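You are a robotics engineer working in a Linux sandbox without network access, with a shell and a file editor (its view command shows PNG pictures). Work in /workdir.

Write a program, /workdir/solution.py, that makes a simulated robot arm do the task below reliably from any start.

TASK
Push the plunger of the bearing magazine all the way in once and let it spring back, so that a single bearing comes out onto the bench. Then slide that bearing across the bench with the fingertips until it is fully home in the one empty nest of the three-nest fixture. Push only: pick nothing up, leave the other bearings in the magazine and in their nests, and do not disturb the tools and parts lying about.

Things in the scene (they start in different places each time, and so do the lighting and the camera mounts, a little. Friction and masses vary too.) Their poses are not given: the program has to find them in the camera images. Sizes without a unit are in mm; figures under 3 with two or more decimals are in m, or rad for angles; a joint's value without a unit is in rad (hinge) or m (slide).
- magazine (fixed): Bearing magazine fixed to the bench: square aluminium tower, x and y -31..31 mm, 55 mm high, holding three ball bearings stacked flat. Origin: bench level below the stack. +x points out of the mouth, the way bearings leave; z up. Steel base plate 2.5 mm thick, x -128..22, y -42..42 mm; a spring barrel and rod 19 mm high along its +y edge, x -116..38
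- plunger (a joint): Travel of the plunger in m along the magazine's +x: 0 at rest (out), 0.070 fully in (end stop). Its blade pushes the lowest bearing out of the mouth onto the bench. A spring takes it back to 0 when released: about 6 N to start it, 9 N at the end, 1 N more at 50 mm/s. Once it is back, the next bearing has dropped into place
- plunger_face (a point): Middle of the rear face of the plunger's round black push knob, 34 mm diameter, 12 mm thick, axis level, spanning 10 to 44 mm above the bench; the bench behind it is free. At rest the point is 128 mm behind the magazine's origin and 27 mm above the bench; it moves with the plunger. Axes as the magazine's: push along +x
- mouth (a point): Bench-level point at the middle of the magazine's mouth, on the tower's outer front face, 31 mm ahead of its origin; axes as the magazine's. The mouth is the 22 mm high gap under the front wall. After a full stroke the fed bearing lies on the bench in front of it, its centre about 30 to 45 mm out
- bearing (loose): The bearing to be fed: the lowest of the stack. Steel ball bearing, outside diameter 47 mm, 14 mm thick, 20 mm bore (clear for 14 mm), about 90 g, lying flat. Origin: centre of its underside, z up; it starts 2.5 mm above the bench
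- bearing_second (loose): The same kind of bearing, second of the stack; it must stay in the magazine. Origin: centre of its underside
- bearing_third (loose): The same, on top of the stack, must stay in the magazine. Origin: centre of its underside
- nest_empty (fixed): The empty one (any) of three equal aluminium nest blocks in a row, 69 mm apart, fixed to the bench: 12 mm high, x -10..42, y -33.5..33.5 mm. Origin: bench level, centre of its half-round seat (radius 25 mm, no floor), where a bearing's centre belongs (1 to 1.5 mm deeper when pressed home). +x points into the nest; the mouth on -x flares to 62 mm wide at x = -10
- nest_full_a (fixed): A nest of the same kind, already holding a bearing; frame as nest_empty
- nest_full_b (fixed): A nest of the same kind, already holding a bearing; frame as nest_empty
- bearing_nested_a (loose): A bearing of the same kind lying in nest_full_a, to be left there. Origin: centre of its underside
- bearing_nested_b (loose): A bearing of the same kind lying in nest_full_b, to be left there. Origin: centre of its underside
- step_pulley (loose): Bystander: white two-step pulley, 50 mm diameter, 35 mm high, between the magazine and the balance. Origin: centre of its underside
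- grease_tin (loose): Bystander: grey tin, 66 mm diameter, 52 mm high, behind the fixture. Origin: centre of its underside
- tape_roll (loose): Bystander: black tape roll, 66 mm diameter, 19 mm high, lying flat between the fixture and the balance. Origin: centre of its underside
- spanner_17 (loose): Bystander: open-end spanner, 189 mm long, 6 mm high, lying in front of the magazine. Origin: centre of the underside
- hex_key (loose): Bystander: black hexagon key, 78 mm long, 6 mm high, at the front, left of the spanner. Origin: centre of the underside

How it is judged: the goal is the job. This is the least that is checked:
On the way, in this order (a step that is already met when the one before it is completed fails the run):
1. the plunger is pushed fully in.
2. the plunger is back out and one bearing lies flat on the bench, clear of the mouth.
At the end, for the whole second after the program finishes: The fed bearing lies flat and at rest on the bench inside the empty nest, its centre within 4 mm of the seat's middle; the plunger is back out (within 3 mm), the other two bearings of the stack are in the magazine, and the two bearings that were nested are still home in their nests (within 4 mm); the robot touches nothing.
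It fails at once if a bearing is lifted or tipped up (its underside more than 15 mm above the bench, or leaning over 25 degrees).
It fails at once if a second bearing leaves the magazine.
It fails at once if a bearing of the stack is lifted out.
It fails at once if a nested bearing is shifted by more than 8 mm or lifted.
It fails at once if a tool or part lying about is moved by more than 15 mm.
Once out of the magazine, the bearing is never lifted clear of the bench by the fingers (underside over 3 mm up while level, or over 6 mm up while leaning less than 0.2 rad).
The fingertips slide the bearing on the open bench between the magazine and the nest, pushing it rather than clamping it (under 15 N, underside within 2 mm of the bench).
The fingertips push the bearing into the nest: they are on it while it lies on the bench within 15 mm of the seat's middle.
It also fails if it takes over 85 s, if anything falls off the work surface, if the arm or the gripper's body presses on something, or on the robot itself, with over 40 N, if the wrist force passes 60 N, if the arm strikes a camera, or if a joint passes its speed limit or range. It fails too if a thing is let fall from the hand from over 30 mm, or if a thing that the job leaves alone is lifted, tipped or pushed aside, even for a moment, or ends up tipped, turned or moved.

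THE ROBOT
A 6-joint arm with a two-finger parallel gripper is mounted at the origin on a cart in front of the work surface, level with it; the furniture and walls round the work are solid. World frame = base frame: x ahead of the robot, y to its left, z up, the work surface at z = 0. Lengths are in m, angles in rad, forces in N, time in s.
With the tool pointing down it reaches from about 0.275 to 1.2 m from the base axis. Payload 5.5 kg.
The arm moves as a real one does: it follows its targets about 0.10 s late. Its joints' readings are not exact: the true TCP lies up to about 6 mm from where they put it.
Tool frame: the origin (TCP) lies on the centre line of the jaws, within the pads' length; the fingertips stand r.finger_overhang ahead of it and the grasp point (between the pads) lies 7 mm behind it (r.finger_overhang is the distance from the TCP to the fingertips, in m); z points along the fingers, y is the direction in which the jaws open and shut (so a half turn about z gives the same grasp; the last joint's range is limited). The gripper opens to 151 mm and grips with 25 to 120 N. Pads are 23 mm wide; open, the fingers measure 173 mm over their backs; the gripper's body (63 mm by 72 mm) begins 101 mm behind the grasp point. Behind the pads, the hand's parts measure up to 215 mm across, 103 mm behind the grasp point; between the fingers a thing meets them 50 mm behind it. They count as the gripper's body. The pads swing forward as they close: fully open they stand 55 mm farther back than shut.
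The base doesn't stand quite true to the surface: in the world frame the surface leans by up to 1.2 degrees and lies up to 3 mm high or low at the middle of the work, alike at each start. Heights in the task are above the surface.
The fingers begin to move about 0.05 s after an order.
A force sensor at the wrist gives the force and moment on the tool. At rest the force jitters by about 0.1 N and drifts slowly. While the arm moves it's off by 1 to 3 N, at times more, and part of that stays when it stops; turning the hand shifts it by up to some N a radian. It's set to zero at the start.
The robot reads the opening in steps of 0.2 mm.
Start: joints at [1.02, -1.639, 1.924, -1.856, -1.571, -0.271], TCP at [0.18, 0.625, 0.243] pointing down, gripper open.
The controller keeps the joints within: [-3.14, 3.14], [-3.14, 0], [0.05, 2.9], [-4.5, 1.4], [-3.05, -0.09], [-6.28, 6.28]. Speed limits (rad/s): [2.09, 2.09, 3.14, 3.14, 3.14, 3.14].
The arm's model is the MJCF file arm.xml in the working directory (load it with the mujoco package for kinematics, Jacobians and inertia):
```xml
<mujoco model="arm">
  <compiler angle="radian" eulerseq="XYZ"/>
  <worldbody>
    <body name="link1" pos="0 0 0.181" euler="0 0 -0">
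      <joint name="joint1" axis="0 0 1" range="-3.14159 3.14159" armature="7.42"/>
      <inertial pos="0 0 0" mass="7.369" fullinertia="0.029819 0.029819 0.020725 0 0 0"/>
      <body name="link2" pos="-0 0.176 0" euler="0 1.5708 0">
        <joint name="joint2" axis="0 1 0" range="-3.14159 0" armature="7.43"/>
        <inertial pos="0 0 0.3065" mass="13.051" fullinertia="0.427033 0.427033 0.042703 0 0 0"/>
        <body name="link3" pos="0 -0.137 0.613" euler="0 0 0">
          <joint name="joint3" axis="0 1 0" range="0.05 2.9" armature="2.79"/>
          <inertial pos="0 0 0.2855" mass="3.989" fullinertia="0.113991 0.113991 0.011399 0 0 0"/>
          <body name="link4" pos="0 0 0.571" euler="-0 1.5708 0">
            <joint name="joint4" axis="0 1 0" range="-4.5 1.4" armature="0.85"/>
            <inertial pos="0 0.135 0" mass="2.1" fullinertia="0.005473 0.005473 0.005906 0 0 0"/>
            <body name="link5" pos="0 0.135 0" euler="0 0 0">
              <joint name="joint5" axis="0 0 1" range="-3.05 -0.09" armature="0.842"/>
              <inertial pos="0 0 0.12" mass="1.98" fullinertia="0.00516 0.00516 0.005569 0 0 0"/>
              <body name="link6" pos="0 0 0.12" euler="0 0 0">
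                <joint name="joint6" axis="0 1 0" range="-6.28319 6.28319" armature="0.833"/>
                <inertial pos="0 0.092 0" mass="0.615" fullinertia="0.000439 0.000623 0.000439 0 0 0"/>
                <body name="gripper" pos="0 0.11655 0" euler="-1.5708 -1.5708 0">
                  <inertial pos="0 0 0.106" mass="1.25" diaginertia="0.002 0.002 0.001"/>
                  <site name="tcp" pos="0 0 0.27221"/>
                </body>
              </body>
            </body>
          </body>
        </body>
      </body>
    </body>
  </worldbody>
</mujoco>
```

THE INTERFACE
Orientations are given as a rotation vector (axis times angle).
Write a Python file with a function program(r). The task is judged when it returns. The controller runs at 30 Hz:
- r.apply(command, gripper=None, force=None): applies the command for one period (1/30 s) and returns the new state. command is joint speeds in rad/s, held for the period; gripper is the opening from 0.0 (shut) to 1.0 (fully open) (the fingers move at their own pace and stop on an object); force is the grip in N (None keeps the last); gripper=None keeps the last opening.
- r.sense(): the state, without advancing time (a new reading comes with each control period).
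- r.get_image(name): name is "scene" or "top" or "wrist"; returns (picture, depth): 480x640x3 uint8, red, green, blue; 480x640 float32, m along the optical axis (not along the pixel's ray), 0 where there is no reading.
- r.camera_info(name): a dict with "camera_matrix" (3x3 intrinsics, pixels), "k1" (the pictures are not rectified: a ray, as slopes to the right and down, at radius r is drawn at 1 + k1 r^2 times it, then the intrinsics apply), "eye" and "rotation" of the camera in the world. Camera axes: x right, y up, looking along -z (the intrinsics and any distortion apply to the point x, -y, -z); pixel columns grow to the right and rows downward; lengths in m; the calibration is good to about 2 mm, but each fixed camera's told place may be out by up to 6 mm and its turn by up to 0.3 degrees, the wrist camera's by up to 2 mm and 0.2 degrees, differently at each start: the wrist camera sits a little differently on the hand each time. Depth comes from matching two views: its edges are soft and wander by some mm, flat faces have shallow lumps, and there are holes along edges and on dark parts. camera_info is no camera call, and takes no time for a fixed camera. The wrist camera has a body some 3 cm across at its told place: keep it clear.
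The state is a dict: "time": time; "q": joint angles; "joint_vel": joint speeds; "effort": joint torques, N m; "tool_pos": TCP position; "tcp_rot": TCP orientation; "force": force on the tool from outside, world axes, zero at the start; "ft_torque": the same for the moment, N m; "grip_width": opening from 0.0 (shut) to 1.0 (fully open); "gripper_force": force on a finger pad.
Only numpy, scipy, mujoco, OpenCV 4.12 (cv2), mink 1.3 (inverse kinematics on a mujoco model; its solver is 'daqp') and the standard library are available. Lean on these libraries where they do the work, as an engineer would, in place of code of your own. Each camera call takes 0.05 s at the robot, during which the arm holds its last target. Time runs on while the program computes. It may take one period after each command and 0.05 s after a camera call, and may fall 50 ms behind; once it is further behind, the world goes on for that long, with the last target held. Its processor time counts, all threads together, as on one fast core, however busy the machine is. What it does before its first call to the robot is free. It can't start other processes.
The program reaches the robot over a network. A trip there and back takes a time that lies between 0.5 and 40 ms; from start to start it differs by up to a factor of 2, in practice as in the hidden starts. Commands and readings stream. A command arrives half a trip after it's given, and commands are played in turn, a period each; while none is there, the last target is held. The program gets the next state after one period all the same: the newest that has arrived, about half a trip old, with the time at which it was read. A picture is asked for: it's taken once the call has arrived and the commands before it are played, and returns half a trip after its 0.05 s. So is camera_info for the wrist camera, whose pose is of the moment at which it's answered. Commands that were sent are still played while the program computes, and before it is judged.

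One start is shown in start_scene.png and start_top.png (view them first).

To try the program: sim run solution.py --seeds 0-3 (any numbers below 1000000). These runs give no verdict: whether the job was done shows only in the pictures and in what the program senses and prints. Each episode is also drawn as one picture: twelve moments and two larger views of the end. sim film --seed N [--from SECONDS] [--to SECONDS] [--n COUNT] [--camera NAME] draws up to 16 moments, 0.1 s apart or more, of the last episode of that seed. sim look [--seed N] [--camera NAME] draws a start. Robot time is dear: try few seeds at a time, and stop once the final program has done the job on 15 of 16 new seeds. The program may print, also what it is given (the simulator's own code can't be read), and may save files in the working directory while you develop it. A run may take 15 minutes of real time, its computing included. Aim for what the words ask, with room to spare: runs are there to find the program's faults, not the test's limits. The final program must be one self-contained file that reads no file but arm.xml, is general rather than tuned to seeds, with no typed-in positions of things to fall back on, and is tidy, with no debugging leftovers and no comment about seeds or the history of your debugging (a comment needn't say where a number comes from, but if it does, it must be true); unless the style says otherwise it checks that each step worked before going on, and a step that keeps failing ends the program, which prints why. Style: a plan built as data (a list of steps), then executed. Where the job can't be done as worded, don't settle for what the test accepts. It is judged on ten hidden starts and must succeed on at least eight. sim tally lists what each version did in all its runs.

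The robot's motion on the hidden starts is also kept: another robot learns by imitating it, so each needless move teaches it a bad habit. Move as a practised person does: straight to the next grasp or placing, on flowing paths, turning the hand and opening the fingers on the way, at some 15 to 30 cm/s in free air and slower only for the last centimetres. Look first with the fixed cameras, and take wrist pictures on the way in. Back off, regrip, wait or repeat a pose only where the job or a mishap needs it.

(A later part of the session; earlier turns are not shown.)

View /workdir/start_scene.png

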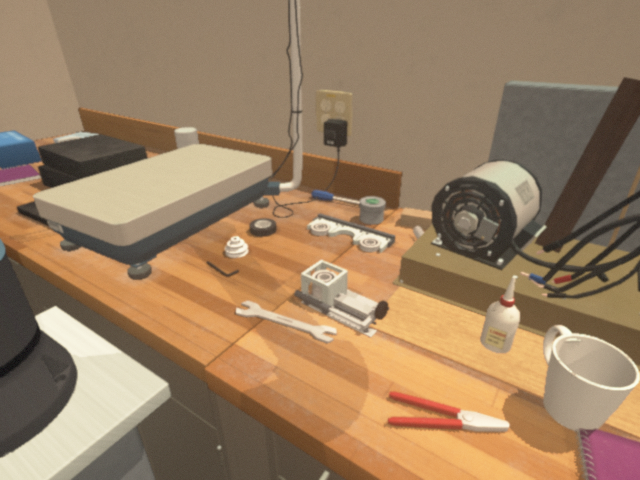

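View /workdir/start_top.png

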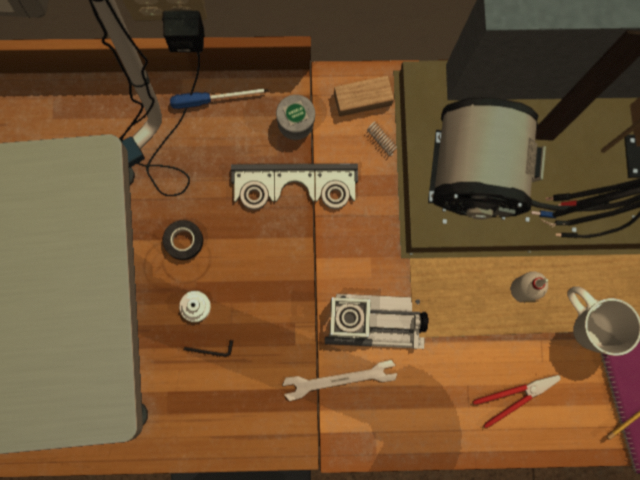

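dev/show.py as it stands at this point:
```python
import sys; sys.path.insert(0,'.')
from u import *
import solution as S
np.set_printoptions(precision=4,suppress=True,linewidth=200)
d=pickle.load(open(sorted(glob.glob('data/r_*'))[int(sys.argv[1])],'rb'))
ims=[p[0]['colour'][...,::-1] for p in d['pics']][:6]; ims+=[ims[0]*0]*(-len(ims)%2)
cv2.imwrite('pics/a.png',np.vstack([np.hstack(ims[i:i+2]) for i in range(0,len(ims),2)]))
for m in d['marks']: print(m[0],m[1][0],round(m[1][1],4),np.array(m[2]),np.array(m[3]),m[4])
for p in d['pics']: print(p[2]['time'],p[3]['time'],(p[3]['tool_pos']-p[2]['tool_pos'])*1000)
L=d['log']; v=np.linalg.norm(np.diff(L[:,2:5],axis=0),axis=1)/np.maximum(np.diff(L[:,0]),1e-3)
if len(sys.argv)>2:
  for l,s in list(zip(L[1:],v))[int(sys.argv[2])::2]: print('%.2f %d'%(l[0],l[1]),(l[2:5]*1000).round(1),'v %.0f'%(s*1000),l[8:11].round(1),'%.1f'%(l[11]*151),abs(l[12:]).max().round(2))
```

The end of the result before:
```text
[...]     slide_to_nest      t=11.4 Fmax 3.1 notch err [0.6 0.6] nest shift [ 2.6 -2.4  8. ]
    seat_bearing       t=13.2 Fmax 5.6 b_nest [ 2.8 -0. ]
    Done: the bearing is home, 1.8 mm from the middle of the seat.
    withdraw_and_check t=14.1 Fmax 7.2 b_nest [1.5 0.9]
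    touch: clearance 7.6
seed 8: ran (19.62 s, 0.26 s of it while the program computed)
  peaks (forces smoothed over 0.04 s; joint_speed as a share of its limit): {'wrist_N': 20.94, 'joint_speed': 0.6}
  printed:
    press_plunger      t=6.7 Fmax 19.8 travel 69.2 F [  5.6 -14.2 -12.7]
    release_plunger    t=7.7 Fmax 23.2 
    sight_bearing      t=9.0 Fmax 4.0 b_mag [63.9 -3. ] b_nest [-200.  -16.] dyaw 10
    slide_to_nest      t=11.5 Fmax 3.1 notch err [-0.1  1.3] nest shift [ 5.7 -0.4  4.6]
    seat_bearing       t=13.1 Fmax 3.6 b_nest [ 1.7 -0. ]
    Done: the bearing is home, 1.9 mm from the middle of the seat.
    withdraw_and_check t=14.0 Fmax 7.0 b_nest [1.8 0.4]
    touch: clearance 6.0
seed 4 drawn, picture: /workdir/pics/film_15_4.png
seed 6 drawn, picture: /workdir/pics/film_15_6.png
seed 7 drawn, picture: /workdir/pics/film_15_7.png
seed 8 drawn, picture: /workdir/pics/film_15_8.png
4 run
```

```bash
cd /workdir; python dev/show.py -3 0 | cut -c1-90; sim film --seed 6 --from 8 --to 16.4 --n 16 --camera scene
```

View /workdir/pics/a.png

View /workdir/pics/film_15_6.png

```text
survey [ 0.0113 -0.0154] -0.0155 [ 0.4486 -0.1972  1.4596] [ 0.643  -0.1364  0.1297] None
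sight_magazine [ 0.0001 -0.0164] -0.005 [ 0.4403 -0.1983  1.4558] [ 0.6347 -0.1375  0.1297
reach_knob [ 0.0001 -0.0164] -0.005 [ 0.4403 -0.1983  1.4558] [ 0.6347 -0.1375  0.1297] No
press_plunger [ 0.0001 -0.0164] -0.005 [ 0.4403 -0.1983  1.4558] [ 0.6347 -0.1375  0.1297]
release_plunger [ 0.0001 -0.0164] -0.005 [ 0.4403 -0.1983  1.4558] [ 0.6347 -0.1375  0.129
sight_bearing [-0.0012 -0.0148] -0.0036 [ 0.4403 -0.1983  1.4558] [ 0.6347 -0.1375  0.1297
reach_bearing [-0.0012 -0.0148] -0.0036 [ 0.4403 -0.1983  1.4558] [ 0.6347 -0.1375  0.1297
slide_to_nest [-0.0002 -0.0173] -0.0037 [ 0.4403 -0.1983  1.4558] [ 0.6373 -0.1399  0.1377
seat_bearing [-0.0002 -0.0173] -0.0037 [ 0.4403 -0.1983  1.4558] [ 0.6373 -0.1399  0.1377]
withdraw_and_check [ 0.0004 -0.0169] -0.0031 [ 0.4403 -0.1983  1.4558] [ 0.6364 -0.1408  0
4.1167 4.1667 [-0.3862 -4.4139 -3.0189]
9.0 9.05 [-0.0772  2.9722 -1.1598]
11.3833 11.4333 [ 3.9065 -0.1133  0.1123]
14.0667 14.125 [-0.0479  0.016   2.3866]
0.35 1 [179.8 624.1 243. ] v 18 [ 0.1  1.4 -0.6] 150.2 0.1
0.42 1 [180.6 621.3 243. ] v 51 [ 0.2  0.5 -0.7] 148.2 0.1
0.48 1 [181.8 617.4 243. ] v 64 [-0.9  0.9 -0.4] 146.1 0.13
0.55 1 [183.5 611.9 243. ] v 99 [-0.7  1.2 -0.5] 143.0 0.23
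0.62 1 [186.3 603.  242.9] v 152 [-0.6  2.2 -2.2] 138.0 0.32
0.68 1 [190.1 590.9 243. ] v 204 [-3.   1.6 -2.2] 131.9 0.41
0.75 1 [194.9 575.8 243. ] v 246 [-1.4  0.1 -0.7] 124.4 0.45
0.82 1 [200.3 559.  243.1] v 269 [ 0.9  0.6 -0. ] 116.3 0.47
0.88 1 [206.  541.5 243.1] v 277 [ 0.2  0.4 -1.1] 108.4 0.49
0.95 1 [211.7 523.9 243.1] v 279 [-0.4  0.2  1. ] 100.5 0.51
1.02 1 [217.6 506.2 243.1] v 279 [-1.9 -1.4  0.5] 93.1 0.54
1.08 1 [223.5 488.6 243.1] v 279 [-0.7  1.4 -1.2] 85.9 0.56
1.15 1 [229.5 471.  243. ] v 279 [ 2.   1.1 -1.9] 78.8 0.58
1.22 1 [235.5 453.4 243. ] v 279 [ 2.5  0.1 -1.4] 72.1 0.61
1.28 1 [241.7 435.8 242.9] v 279 [1.  0.4 0.7] 65.6 0.63
1.35 1 [247.8 418.2 242.8] v 279 [-1.4 -0.2 -0.4] 59.2 0.66
1.42 1 [254.1 400.7 242.7] v 278 [-0.1 -1.4 -2.4] 53.3 0.68
1.48 1 [260.4 383.2 242.5] v 279 [0.5 1.3 0.6] 47.5 0.71
1.55 1 [266.8 365.7 242.4] v 279 [ 0.2 -2.4  1.4] 42.1 0.73
1.62 1 [273.2 348.3 242.1] v 278 [-1.2 -0.1  0.4] 37.1 0.75
1.68 1 [279.7 330.9 241.9] v 279 [-0.5 -1.1  0.1] 32.3 0.77
1.75 1 [286.3 313.5 241.6] v 279 [ 0.7 -2.   1.7] 27.9 0.79
1.82 1 [292.9 296.1 241.3] v 278 [ 0.  -1.9  2.2] 23.8 0.8
1.88 1 [299.5 278.7 240.8] v 279 [-0.  -0.  -1.8] 20.0 0.82
1.95 1 [306.1 261.4 240.4] v 279 [ 2.2  2.1 -3. ] 16.5 0.82
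2.02 1 [312.8 244.  239.8] v 278 [ 2.7 -0.1  0. ] 13.5 0.83
2.08 1 [319.5 226.7 239.2] v 279 [ 0.8 -0.4  0.1] 10.8 0.83
2.15 1 [326.2 209.4 238.5] v 279 [ 1.1 -0.4 -2.5] 8.3 0.82
2.22 1 [332.9 192.1 237.6] v 278 [-1.4 -0.3 -1.2] 6.3 0.82
2.28 1 [339.6 174.7 236.7] v 279 [-1.4  0.7  0.3] 4.6 0.8
2.35 1 [346.3 157.4 235.6] v 279 [-0.3  0.9 -0.5] 3.1 0.79
2.42 1 [352.8 140.  234.4] v 279 [0.7 1.9 0.5] 2.1 0.77
2.48 1 [359.3 122.7 233. ] v 279 [2.1 0.8 0.6] 1.2 0.75
2.55 1 [365.6 105.3 231.5] v 279 [-0.8 -0.6  0.6] 0.6 0.73
2.62 1 [371.8  87.8 229.8] v 278 [ 0.7 -1.   0.8] 0.4 0.71
2.68 1 [377.8  70.3 227.9] v 279 [0.7 0.  1.4] 0.0 0.69
2.75 1 [383.7  52.8 225.7] v 279 [ 3.2 -0.6 -0.1] 0.0 0.67
2.82 1 [389.2  35.2 223.4] v 279 [ 0.4 -0.4 -1.6] 0.0 0.65
2.88 1 [394.5  17.5 220.8] v 279 [ 0.2  0.5 -1.2] 0.0 0.63
2.95 1 [399.4  -0.2 218. ] v 279 [-0.2 -1.2  0.7] 0.0 0.61
3.02 1 [404.1 -17.9 214.9] v 278 [-0.6 -0.5 -0.5] 0.0 0.59
3.08 1 [408.5 -35.7 211.6] v 279 [ 2.   0.  -2.1] -0.0 0.56
3.15 1 [412.6 -53.5 208.1] v 279 [ 1.6 -1.   0.1] 0.0 0.54
3.22 1 [416.4 -71.3 204.3] v 278 [ 1.2 -1.1  1.1] 0.0 0.52
3.28 1 [419.9 -89.1 200.3] v 279 [ 1.3 -1.7  0.4] 0.0 0.5
3.35 1 [ 423.2 -106.9  196.1] v 279 [0.4 0.1 0.4] 0.0 0.49
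3.42 1 [ 426.1 -124.7  191.5] v 278 [-1.3  0.8  1.9] 0.0 0.47
3.48 1 [ 428.8 -142.5  186.8] v 279 [-1.   0.6 -1. ] 0.0 0.45
3.55 1 [ 431.2 -160.2  181.7] v 279 [ 0.2  2.3 -0.3] 0.0 0.43
3.62 1 [ 433.3 -177.9  176.3] v 278 [-1.1  0.8 -0.6] 0.0 0.42
3.68 1 [ 435.1 -195.5  170.6] v 279 [ 0.6 -0.6  1.1] 0.0 0.4
3.75 1 [ 436.6 -213.   164.5] v 279 [-0.7  0.1  1.7] -0.0 0.39
3.82 1 [ 437.8 -230.4  157.9] v 278 [-0.4  1.   0.2] -0.0 0.37
3.88 1 [ 438.5 -247.4  150.9] v 275 [-1.3 -1.   1.8] 0.0 0.33
3.95 1 [ 438.8 -263.   143.8] v 249 [-0.1 -3.3  0.5] 0.0 0.27
4.02 1 [ 438.6 -276.   137.1] v 209 [ 0.8 -1.1 -0.5] 0.0 0.21
4.08 1 [ 438.2 -286.1  131.2] v 164 [-0.5 -0.8 -1.7] 0.0 0.15
4.20 2 [ 437.4 -296.2  124.4] v 90 [-0.3 -0.9 -0.2] -0.0 0.14
4.27 2 [ 437.  -300.1  121.9] v 78 [ 0.6  1.5 -0. ] 0.0 0.19
4.33 2 [ 435.8 -306.6  118. ] v 127 [0.5 1.5 0.6] -0.0 0.25
4.40 2 [ 433.7 -315.7  112.2] v 177 [ 1.3 -0.3  0.7] 0.0 0.33
4.47 2 [ 430.8 -327.   104.5] v 219 [ 1.5  0.6 -0.8] 0.0 0.36
4.53 2 [ 427.6 -338.3   95.3] v 221 [-0.9 -1.   0. ] -0.0 0.35
4.60 2 [ 425.  -347.1   85.6] v 193 [-1.4 -0.8 -0.1] -0.0 0.37
4.67 2 [ 423.4 -352.7   75.3] v 176 [-1.1 -1.6 -0. ] -0.0 0.44
4.73 2 [ 422.6 -355.5   63.9] v 177 [ 0.  -0.9  1.4] -0.0 0.38
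4.80 2 [ 422.2 -356.    52.6] v 166 [-1.1  0.1  0.5] -0.0 0.31
4.87 2 [ 422.2 -354.9   42.8] v 140 [-1.  -0.8 -2.2] 0.0 0.2
4.93 2 [ 422.4 -352.4   35.7] v 105 [-1.7 -1.2 -1.2] -0.0 0.1
5.00 2 [ 422.8 -348.6   31.4] v 79 [ 0.2  0.2 -0.1] 0.0 0.07
5.07 3 [ 423.2 -344.6   29.5] v 62 [-0.6  1.  -0.9] 0.0 0.05
5.13 3 [ 423.7 -341.4   28.9] v 44 [-0.3 -0.1 -0.4] -0.0 0.04
5.20 3 [ 424.  -338.9   28.8] v 37 [ 0.  -0.2 -0. ] -0.0 0.04
5.27 3 [ 424.3 -337.    28.9] v 25 [-0.5 -7.3 -4.1] -0.0 0.05
5.33 3 [ 424.6 -334.6   28.9] v 40 [-1.2 -8.1 -6.1] -0.0 0.08
5.40 3 [ 425.  -331.    28.9] v 59 [-0.4 -8.7 -6.7] -0.0 0.1
5.47 3 [ 425.6 -326.4   28.8] v 73 [ 0.  -8.5 -6.6] -0.0 0.1
5.53 3 [ 426.1 -321.3   28.8] v 78 [-1.2 -9.1 -5.7] -0.0 0.1
5.60 3 [ 426.8 -316.1   28.7] v 79 [-0.5 -9.5 -8.1] -0.0 0.11
5.67 3 [ 427.4 -310.9   28.6] v 79 [ -0.5 -10.6  -7.5] -0.0 0.11
5.73 3 [ 428.  -305.6   28.6] v 79 [-1.3 -9.7 -6.3] -0.0 0.11
5.80 3 [ 428.6 -300.3   28.5] v 79 [ -2.1 -10.3  -6.3] -0.0 0.11
5.87 3 [ 429.2 -295.1   28.4] v 79 [ -1.7 -10.2  -5.6] -0.0 0.11
5.93 3 [ 429.8 -289.8   28.3] v 80 [ -1.9 -11.4  -7.7] -0.0 0.11
6.00 3 [ 430.4 -284.6   28.3] v 78 [ -0.7 -10.5  -7.5] -0.0 0.09
6.07 3 [ 431.  -280.    28.2] v 65 [-1.2 -9.6 -6.2] -0.0 0.06
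6.13 3 [ 431.4 -276.6   28.1] v 47 [-1.4 -9.7 -5.5] -0.0 0.04
6.20 3 [ 431.6 -274.3   28.1] v 32 [-0.9 -9.1 -5.3] -0.0 0.02
6.27 3 [ 431.8 -272.8   28.1] v 21 [-1.3 -9.3 -4.7] -0.0 0.02
6.33 3 [ 431.9 -271.7   28.1] v 14 [-1.3 -9.6 -4.9] -0.0 0.01
6.40 3 [ 432. -271.   28.] v 10 [-1.  -9.7 -5.1] -0.0 0.01
6.47 3 [ 432.1 -270.4   28. ] v 9 [-1.2 -9.5 -4.8] -0.0 0.01
6.53 3 [ 432.2 -269.8   28. ] v 9 [-1.5 -9.8 -4.8] -0.0 0.01
6.60 3 [ 432.2 -269.2   28. ] v 9 [ -1.1 -10.   -4.7] -0.0 0.01
6.67 3 [ 432.3 -268.6   28. ] v 9 [-1.2 -9.7 -4.6] -0.0 0.01
6.73 3 [ 432.4 -268.    28. ] v 8 [ -1.9 -13.1  -5.9] -0.0 0.01
6.80 4 [ 432.4 -267.9   28.1] v 2 [ -1.6 -17.5 -10.7] -0.0 0.04
6.87 4 [ 432.3 -268.2   28.1] v 6 [-0.8 -8.7 -6.1] -0.0 0.08
6.93 4 [ 432.1 -270.2   28. ] v 42 [-1.4 -6.  -2.5] 0.0 0.16
7.00 4 [ 431.5 -275.4   28. ] v 90 [-1.  -5.  -2.1] 0.0 0.19
7.07 4 [ 430.6 -282.8   28.1] v 118 [-2.1 -4.6 -2.4] 0.0 0.18
7.13 4 [ 429.6 -291.2   28.2] v 129 [-2.1 -4.4 -2.7] 0.0 0.18
7.20 4 [ 428.6 -299.8   28.3] v 131 [-1.2 -4.8 -2.6] 0.0 0.18
7.27 4 [ 427.6 -308.5   28.5] v 131 [-0.  -3.6 -2. ] 0.0 0.17
7.33 4 [ 426.6 -317.2   28.6] v 132 [ 0.1 -3.  -3.5] 0.0 0.17
7.40 4 [ 425.6 -326.    28.7] v 132 [-0.5 -3.9 -4.8] 0.0 0.16
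7.47 4 [ 424.6 -334.2   28.9] v 121 [-0.3 -5.3 -4.2] 0.0 0.09
7.53 4 [ 423.9 -340.5   29.9] v 86 [-0.6 -0.5 -0.6] 0.0 0.16
7.60 4 [ 423.3 -344.5   32.9] v 77 [ 0.4  0.6 -1. ] -0.0 0.3
7.67 4 [ 422.9 -346.9   39.1] v 110 [ 0.1  0.9 -2.3] -0.0 0.35
7.73 5 [ 422.9 -348.2   47.7] v 134 [ 1.3 -0.5 -1. ] 0.0 0.33
7.80 5 [ 422.9 -348.2   57.1] v 145 [ 0.4 -0.5  0. ] 0.0 0.47
7.87 5 [ 422.7 -346.1   67.1] v 155 [1.4 0.  1.1] 0.4 0.86
7.93 5 [ 422.1 -341.3   76.8] v 167 [ 0.2 -1.6 -0.7] 1.0 1.28
8.00 5 [ 421.3 -333.4   85.8] v 186 [-0.5 -1.9  2.8] 1.5 1.62
8.07 5 [ 420.1 -322.7   93.5] v 201 [-1.9  0.5  2.1] 2.5 1.71
8.13 5 [ 418.9 -310.6   99.5] v 205 [-1.2  2.   2.1] 3.5 1.77
8.20 5 [ 417.6 -297.8  104. ] v 205 [ 0.   0.9 -0.9] 4.4 1.81
8.27 5 [ 416.3 -284.7  107.2] v 203 [ 1.4 -0.6  1. ] 5.4 1.85
8.33 5 [ 415.  -271.5  109.6] v 201 [ 0.5  1.1 -2.4] 6.3 1.88
8.40 5 [ 413.9 -258.4  111.2] v 199 [-1.1  0.6 -1.2] 7.5 1.9
8.47 5 [ 412.8 -245.3  112.1] v 196 [ 0.   2.1 -0. ] 8.5 1.92
8.53 5 [ 411.8 -232.3  112.4] v 194 [-1.7  1.4 -0.1] 9.4 1.93
8.60 5 [ 410.9 -219.6  112.1] v 191 [-0.1  1.6  2.2] 10.6 1.93
8.67 5 [ 410.2 -207.1  111.2] v 187 [1.4 0.6 0.8] 11.5 1.92
8.73 5 [ 409.5 -194.9  109.7] v 184 [-0.1 -1.4 -0.2] 12.7 1.81
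8.80 5 [ 409.  -183.5  107.6] v 171 [-0.6 -1.2  1. ] 13.7 1.47
8.87 5 [ 408.6 -173.7  105.2] v 144 [ 1.3  0.6 -0.5] 14.6 1.15
8.93 5 [ 408.4 -165.9  102.8] v 115 [ 0.1  0.1 -0.1] 15.2 0.84
9.00 5 [ 408.2 -160.1  100.7] v 85 [ 1.2  1.1 -0.9] 15.8 0.54
9.12 6 [ 408.1 -154.8   98.5] v 38 [ 0.6 -1.2 -0.9] 16.1 0.5
9.18 6 [ 408.5 -151.1   96.1] v 80 [ 0.9 -1.3  0.5] 16.3 0.23
9.25 6 [ 409.1 -145.1   90.6] v 137 [-0.  -0.6 -0.5] 16.3 0.36
9.32 6 [ 409.8 -138.8   82.6] v 157 [ 0.8 -0.1  0.9] 16.1 0.39
9.38 6 [ 410.2 -134.2   72.9] v 162 [-0.2  1.5  1.2] 16.0 0.42
9.45 6 [ 410.3 -131.7   62.3] v 164 [-1.6 -0.  -0.8] 16.0 0.37
9.52 6 [ 410.3 -130.8   52. ] v 151 [-0.2 -0.2 -0.2] 16.0 0.32
9.58 6 [ 410.3 -130.6   42.9] v 132 [ 0.2  1.  -1.2] 16.0 0.27
9.65 6 [ 410.3 -130.5   35.2] v 110 [-0.3  0.2 -0.6] 16.0 0.22
9.72 6 [ 410.5 -130.5   28.8] v 91 [ 0.2 -0.2 -0.6] 16.0 0.18
9.78 6 [ 411.1 -130.5   23.7] v 73 [-0.4  0.3 -1.5] 16.0 0.13
9.85 6 [ 412.6 -130.7   20. ] v 55 [ 0.2  0.4 -1. ] 16.0 0.1
9.92 6 [ 414.9 -131.    18.1] v 43 [ 0.2 -0.8 -0.6] 16.0 0.07
9.98 7 [ 417.4 -131.3   17.5] v 39 [ 0.6 -0.1 -0.6] 16.0 0.08
10.05 7 [ 420.1 -131.7   17.3] v 41 [-0.4 -0.1 -0.5] 16.0 0.09
10.12 7 [ 423.1 -132.    17.3] v 48 [-0.1 -0.2 -0.6] 16.0 0.11
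10.18 7 [ 426.8 -132.5   17.3] v 58 [-1.3 -0.  -0.2] 16.0 0.14
10.25 7 [ 431.2 -133.    17.3] v 70 [-0.7  0.4 -0.3] 16.0 0.17
10.32 7 [ 436.6 -133.6   17.3] v 85 [-1.4  0.5 -0.6] 16.0 0.2
10.38 7 [ 443.  -134.4   17.3] v 101 [-1.4 -0.8  0.8] 16.0 0.2
10.45 7 [ 450.  -135.3   17.4] v 107 [ 0.5 -0.9  0.5] 16.0 0.19
10.52 7 [ 457.2 -136.2   17.4] v 109 [-0.5 -0.9  0.8] 16.0 0.17
10.58 7 [ 464.5 -137.1   17.4] v 110 [ 0.1 -0.1  1.5] 16.1 0.16
10.65 7 [ 471.7 -138.    17.3] v 108 [-0.6  0.8  1.7] 16.7 0.26
10.72 7 [ 478.6 -138.8   17.1] v 103 [-1.4  0.7  0.6] 17.7 0.34
10.78 7 [ 485.1 -139.6   16.8] v 98 [-0.5 -0.6  0.1] 19.0 0.39
10.85 7 [ 491.5 -140.3   16.4] v 95 [-1.1  0.5  1.1] 20.4 0.41
10.92 7 [ 497.5 -141.1   16.1] v 91 [-0.1  0.2 -0.6] 21.7 0.4
10.98 7 [ 503.4 -141.9   15.7] v 89 [ 1.1  0.6 -0.6] 23.1 0.37
11.05 7 [ 509.2 -142.8   15.4] v 88 [-0.4  1.3  0. ] 24.4 0.36
11.12 7 [ 515.  -143.6   15.1] v 89 [-1.2  1.2 -1.7] 25.4 0.31
11.18 7 [ 521.1 -144.3   14.9] v 93 [-2.2  0.4  0.1] 26.0 0.22
11.25 7 [ 527.5 -144.9   14.8] v 98 [-2.4 -0.6  0.9] 26.0 0.17
11.32 7 [ 534.3 -145.4   14.9] v 103 [-0.  -1.3 -0. ] 26.0 0.16
11.38 7 [ 540.8 -145.7   14.9] v 96 [-0.4 -0.2 -1.1] 26.0 0.11
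11.50 8 [ 547.7 -145.6   15. ] v 41 [-0.7 -0.3  0. ] 26.0 0.4
11.57 8 [ 551.1 -145.    15. ] v 57 [-1.5 -0.8 -0.7] 26.0 0.32
11.63 8 [ 555.5 -144.3   15.1] v 69 [-1.1  0.2  0.5] 26.0 0.21
11.70 8 [ 560.5 -143.8   15.2] v 76 [-0.8  0.3  0.2] 26.0 0.14
11.77 8 [ 565.7 -143.5   15.3] v 78 [-0.7 -1.4 -1.4] 26.0 0.13
11.83 8 [ 570.9 -143.5   15.4] v 78 [ 0.  -0.9 -1.1] 26.0 0.12
11.90 8 [ 575.7 -143.6   15.5] v 69 [-0.7  1.1  0.2] 26.0 0.12
11.97 8 [ 579.8 -143.8   15.6] v 60 [ 0.9  0.2 -0.2] 26.0 0.13
12.03 8 [ 583.4 -143.9   15.6] v 52 [-0.4  0.4 -0.8] 26.0 0.13
12.10 8 [ 586.5 -144.1   15.6] v 45 [-0.1 -0.1 -0.5] 26.0 0.12
12.17 8 [ 589.2 -144.2   15.6] v 39 [-0.1  0.1 -0.5] 26.0 0.11
12.23 8 [ 591.6 -144.3   15.6] v 34 [0.2 0.3 0. ] 26.0 0.1
12.30 8 [ 593.6 -144.4   15.6] v 30 [ 0.1 -0.2 -0.2] 26.0 0.09
12.37 8 [ 595.5 -144.5   15.6] v 27 [-0.3  0.  -0.3] 26.0 0.08
12.43 8 [ 597.1 -144.6   15.6] v 24 [-0.8 -0.5 -0.2] 26.0 0.08
12.50 8 [ 598.5 -144.6   15.6] v 21 [-0.9 -0.4 -0.1] 26.0 0.07
12.57 8 [ 599.8 -144.6   15.6] v 19 [-0.2 -0.6 -0.3] 26.0 0.06
12.63 8 [ 601.  -144.7   15.7] v 17 [ 0.1  0.4 -0.4] 26.0 0.05
12.70 8 [ 602.  -144.7   15.7] v 14 [-0.6 -0.   0.1] 26.0 0.04
12.77 8 [ 602.8 -144.7   15.7] v 12 [-0.4  0.   0. ] 26.0 0.02
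12.83 8 [ 603.6 -144.6   15.7] v 12 [-0.3 -0.   0.1] 26.0 0.02
12.90 8 [ 604.4 -144.6   15.6] v 12 [-0.4  0.1  0.3] 26.0 0.02
12.97 8 [ 605.2 -144.5   15.6] v 12 [-0.4  0.1  0.2] 26.0 0.02
13.03 8 [ 606.  -144.4   15.7] v 12 [-0.4 -0.4  0.1] 26.0 0.02
13.10 8 [ 606.8 -144.3   15.7] v 12 [-0.4 -0.7  0.3] 26.0 0.02
13.17 8 [ 607.5 -144.2   15.7] v 11 [-1.1 -0.7  0.4] 26.0 0.02
13.23 8 [ 608.1 -144.2   15.6] v 8 [-4.4 -3.1  1.5] 26.0 0.02
13.30 9 [ 608.4 -144.3   15.6] v 2 [-5.1 -4.   2.6] 26.0 0.06
13.37 9 [ 607.4 -144.4   15.8] v 21 [ 1.  -1.2 -0.5] 26.0 0.15
13.43 9 [ 604.2 -144.6   17. ] v 60 [ 0.8 -1.  -1.5] 26.0 0.2
13.50 9 [ 600.2 -145.    20.5] v 88 [-0.5 -0.2 -1.8] 26.0 0.25
13.57 9 [ 596.9 -145.4   26.7] v 110 [-0.5 -1.  -1.5] 26.0 0.29
13.63 9 [ 594.8 -145.8   34.7] v 128 [-0.7 -0.8 -0.8] 26.0 0.32
13.70 9 [ 593.4 -146.    43.8] v 142 [-0.3 -1.5 -1.1] 26.0 0.34
13.77 9 [ 592.6 -146.2   53.9] v 154 [ 0.5 -1.5 -0.6] 26.0 0.37
13.83 9 [ 592.  -146.3   64.7] v 166 [-0.3 -0.9 -0.1] 26.0 0.37
13.90 9 [ 591.7 -146.4   75.8] v 165 [-0.8 -0.3 -0.7] 26.0 0.27
13.97 9 [ 591.8 -146.5   85.5] v 137 [ 0.6 -0.1 -0.2] 26.0 0.17
14.03 9 [ 591.8 -146.6   92.5] v 94 [-0.7 -1.1  1.1] 26.0 0.05
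14.16 9 [ 591.7 -146.6   97.8] v 33 [-0.3 -0.3  0.5] 26.0 0.04
14.22 9 [ 591.  -146.4   98.2] v 15 [-0.4 -0.3  0.4] 26.0 0.13
14.29 9 [ 588.6 -145.9   98. ] v 45 [ 0.2 -0.7  0.6] 25.6 0.24
14.36 9 [ 583.8 -145.1   97.6] v 84 [ 1.  -1.2 -0.5] 25.0 0.34
14.43 9 [ 576.3 -143.8   96.9] v 125 [ 0.6 -0.1 -1.1] 24.0 0.43
14.49 9 [ 566.2 -142.1   96. ] v 161 [-1.  -1.5 -0.8] 22.9 0.44
14.56 9 [ 554.9 -140.    95. ] v 177 [ 0.7  1.3 -2. ] 21.7 0.43
14.62 9 [ 543.1 -137.9   94. ] v 181 [-0.   0.4 -1.9] 20.6 0.42
14.69 9 [ 531.2 -135.8   92.9] v 181 [-0.7  0.6  1. ] 19.4 0.41
14.76 9 [ 519.4 -133.8   91.9] v 180 [0.1 0.5 0.4] 18.3 0.34
14.82 9 [ 508.5 -131.9   90.9] v 161 [-0.2  1.1 -0.3] 17.3 0.25
14.89 9 [ 499.7 -130.3   90.1] v 125 [-0.8  0.3  0.9] 16.7 0.15
14.96 9 [ 493.5 -129.2   89.6] v 85 [-0.6 -0.8  0.9] 16.1 0.06
15.03 9 [ 490.  -128.6   89.3] v 44 [-0.9 -0.2 -0.2] 16.0 0.03
15.09 9 [ 488.8 -128.5   88.6] v 17 [ 0.1 -0.4  1.6] 16.0 0.13
15.16 9 [ 488.5 -128.5   86.2] v 47 [0.4 0.4 1. ] 16.0 0.22
15.22 9 [ 488.5 -128.5   81.3] v 82 [ 1.  -0.7  0.8] 16.0 0.22
15.29 9 [ 488.3 -128.4   75. ] v 97 [ 1.3 -1.   0.4] 16.0 0.22
15.36 9 [ 488.2 -128.4   68.4] v 99 [ 0.5 -0.5  0.6] 16.0 0.22
15.43 9 [ 488.2 -128.4   61.8] v 100 [-0.2  0.1 -0.4] 16.0 0.23
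15.49 9 [ 488.2 -128.4   55.1] v 99 [ 0.1  0.6 -0.1] 16.0 0.23
15.56 9 [ 488.2 -128.3   48.5] v 100 [-0.9 -0.4 -0.3] 16.0 0.23
15.62 9 [ 488.2 -128.3   41.8] v 100 [-0.5 -1.  -0.9] 16.0 0.23
15.69 9 [ 488.2 -128.3   35.2] v 99 [ 0.2 -0.6 -0.9] 16.0 0.23
15.76 9 [ 488.2 -128.3   28.6] v 99 [ 0.8 -0.7 -0.8] 16.0 0.19
15.82 9 [ 488.  -128.3   22.7] v 82 [ 0.4 -1.  -1.6] 16.0 0.08
15.89 9 [ 487.9 -128.2   19. ] v 47 [ 0.1 -0.  -0.8] 16.0 0.0
15.96 9 [ 487.9 -128.2   17.5] v 15 [-0.4 -0.6 -0.3] 16.0 0.0
16.02 9 [ 488.  -128.3   17.2] v 4 [-0.3 -0.3  0.1] 16.0 0.0
16.09 9 [ 488.1 -128.3   17.1] v 1 [-0.1 -0.5  0.1] 16.0 0.01
16.16 9 [ 488.1 -128.3   17.1] v 2 [-0.2 -0.3  0.3] 16.0 0.01
16.23 9 [ 488.1 -128.3   16.8] v 4 [-0.2 -0.4 -0.2] 16.0 0.01
16.29 9 [ 488.1 -128.3   16.5] v 5 [-0.1 -0.3 -0.3] 16.0 0.01
16.36 9 [ 488.1 -128.3   16.2] v 5 [-0.1 -0.3 -0.3] 16.0 0.01
16.43 9 [ 488.1 -128.3   15.9] v 5 [ 0.2 -0.5  0.1] 16.0 0.01
16.49 9 [ 488.1 -128.3   15.5] v 5 [ 0.1 -0.5  0.2] 16.0 0.01
16.56 9 [ 488.1 -128.3   15.2] v 5 [ 0.1 -0.3  0.2] 16.0 0.01
16.62 9 [ 488.1 -128.3   14.8] v 5 [-0.1 -0.2 -0.1] 16.0 0.01
16.69 9 [ 488.1 -128.3   14.5] v 5 [ 0.3 -0.1  0.1] 16.0 0.01
16.76 9 [ 488.1 -128.3   14.2] v 5 [ 0.1 -0.2 -0.4] 16.0 0.01
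16.82 9 [ 488.1 -128.3   13.8] v 5 [ 0.1 -0.2 -0.1] 16.0 0.01
16.89 9 [ 488.1 -128.3   13.5] v 5 [-0.  -0.6 -0.1] 16.0 0.01
16.96 9 [ 488.1 -128.3   13.2] v 5 [-0.  -0.4 -0.1] 16.0 0.01
17.02 9 [ 488.1 -128.3   12.8] v 5 [ 0.1 -0.4 -0.1] 16.0 0.01
17.09 9 [ 488.1 -128.3   12.5] v 5 [ 0.2 -0.3 -0.1] 16.0 0.01
17.16 9 [ 488.1 -128.3   12.2] v 5 [-0.  -0.7  0.3] 16.0 0.01
17.23 9 [ 488.1 -128.3   11.8] v 5 [-0.1 -0.3  0.2] 16.0 0.01
17.29 9 [ 488.1 -128.3   11.5] v 5 [ 0.2 -0.5  0.2] 16.0 0.01
17.36 9 [ 488.1 -128.3   11.2] v 5 [ 0.  -0.4  0.2] 16.0 0.01
17.43 9 [ 488.1 -128.3   10.8] v 5 [-0.1 -0.5 -0. ] 16.0 0.01
17.49 9 [ 488.1 -128.3   10.5] v 5 [-0.1 -0.5 -0.6] 16.0 0.01
17.56 9 [ 488.1 -128.3   10.2] v 5 [-0.1 -0.3 -0.4] 16.0 0.01
17.62 9 [ 488.1 -128.3    9.8] v 5 [ 0.1 -0.5 -0.1] 16.0 0.01
17.69 9 [ 488.1 -128.3    9.5] v 5 [-0.2 -0.4  1.2] 16.0 0.01
17.76 9 [ 488.2 -128.4    9.3] v 3 [-1.5  0.5  5.5] 16.0 0.03
17.82 9 [ 488.1 -128.3    9.7] v 11 [ 0.6 -0.5 -1.3] 16.0 0.14
17.89 9 [ 487.8 -128.2   12.1] v 46 [ 0.2  0.1 -2. ] 16.0 0.25
17.96 9 [ 487.5 -128.1   17.3] v 87 [ 1.9 -0.3 -0.7] 16.0 0.26
18.02 9 [ 487.3 -128.2   24.1] v 106 [ 1.3 -0.9  0.7] 16.0 0.26
18.09 9 [ 487.1 -128.2   31.4] v 110 [ 0.2  0.7 -1.1] 16.0 0.26
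18.16 9 [ 486.8 -128.2   38.8] v 112 [-0.   0.5 -0.6] 16.0 0.25
18.23 9 [ 486.5 -128.2   46.3] v 112 [ 1.3 -0.7  0.9] 16.0 0.25
18.29 9 [ 486.2 -128.1   53.7] v 111 [-0.9 -1.3 -0.7] 16.0 0.25
18.36 9 [ 485.9 -128.1   61.1] v 112 [-1.3  0.6 -0.8] 16.0 0.25
18.43 9 [ 485.5 -128.    68.5] v 111 [-0.  -0.   0.6] 16.0 0.25
18.49 9 [ 485.2 -128.    75.9] v 111 [0.2 0.3 0.3] 16.0 0.25
18.56 9 [ 484.9 -128.    83.3] v 111 [-1.1 -0.3  0.4] 16.0 0.23
18.62 9 [ 484.7 -128.    90.4] v 102 [ 0.8 -0.6 -0.3] 16.0 0.13
18.69 9 [ 484.6 -128.    95.7] v 70 [-0.1  0.2  0.6] 16.0 0.03
picture: /workdir/pics/part_0_6.png
```

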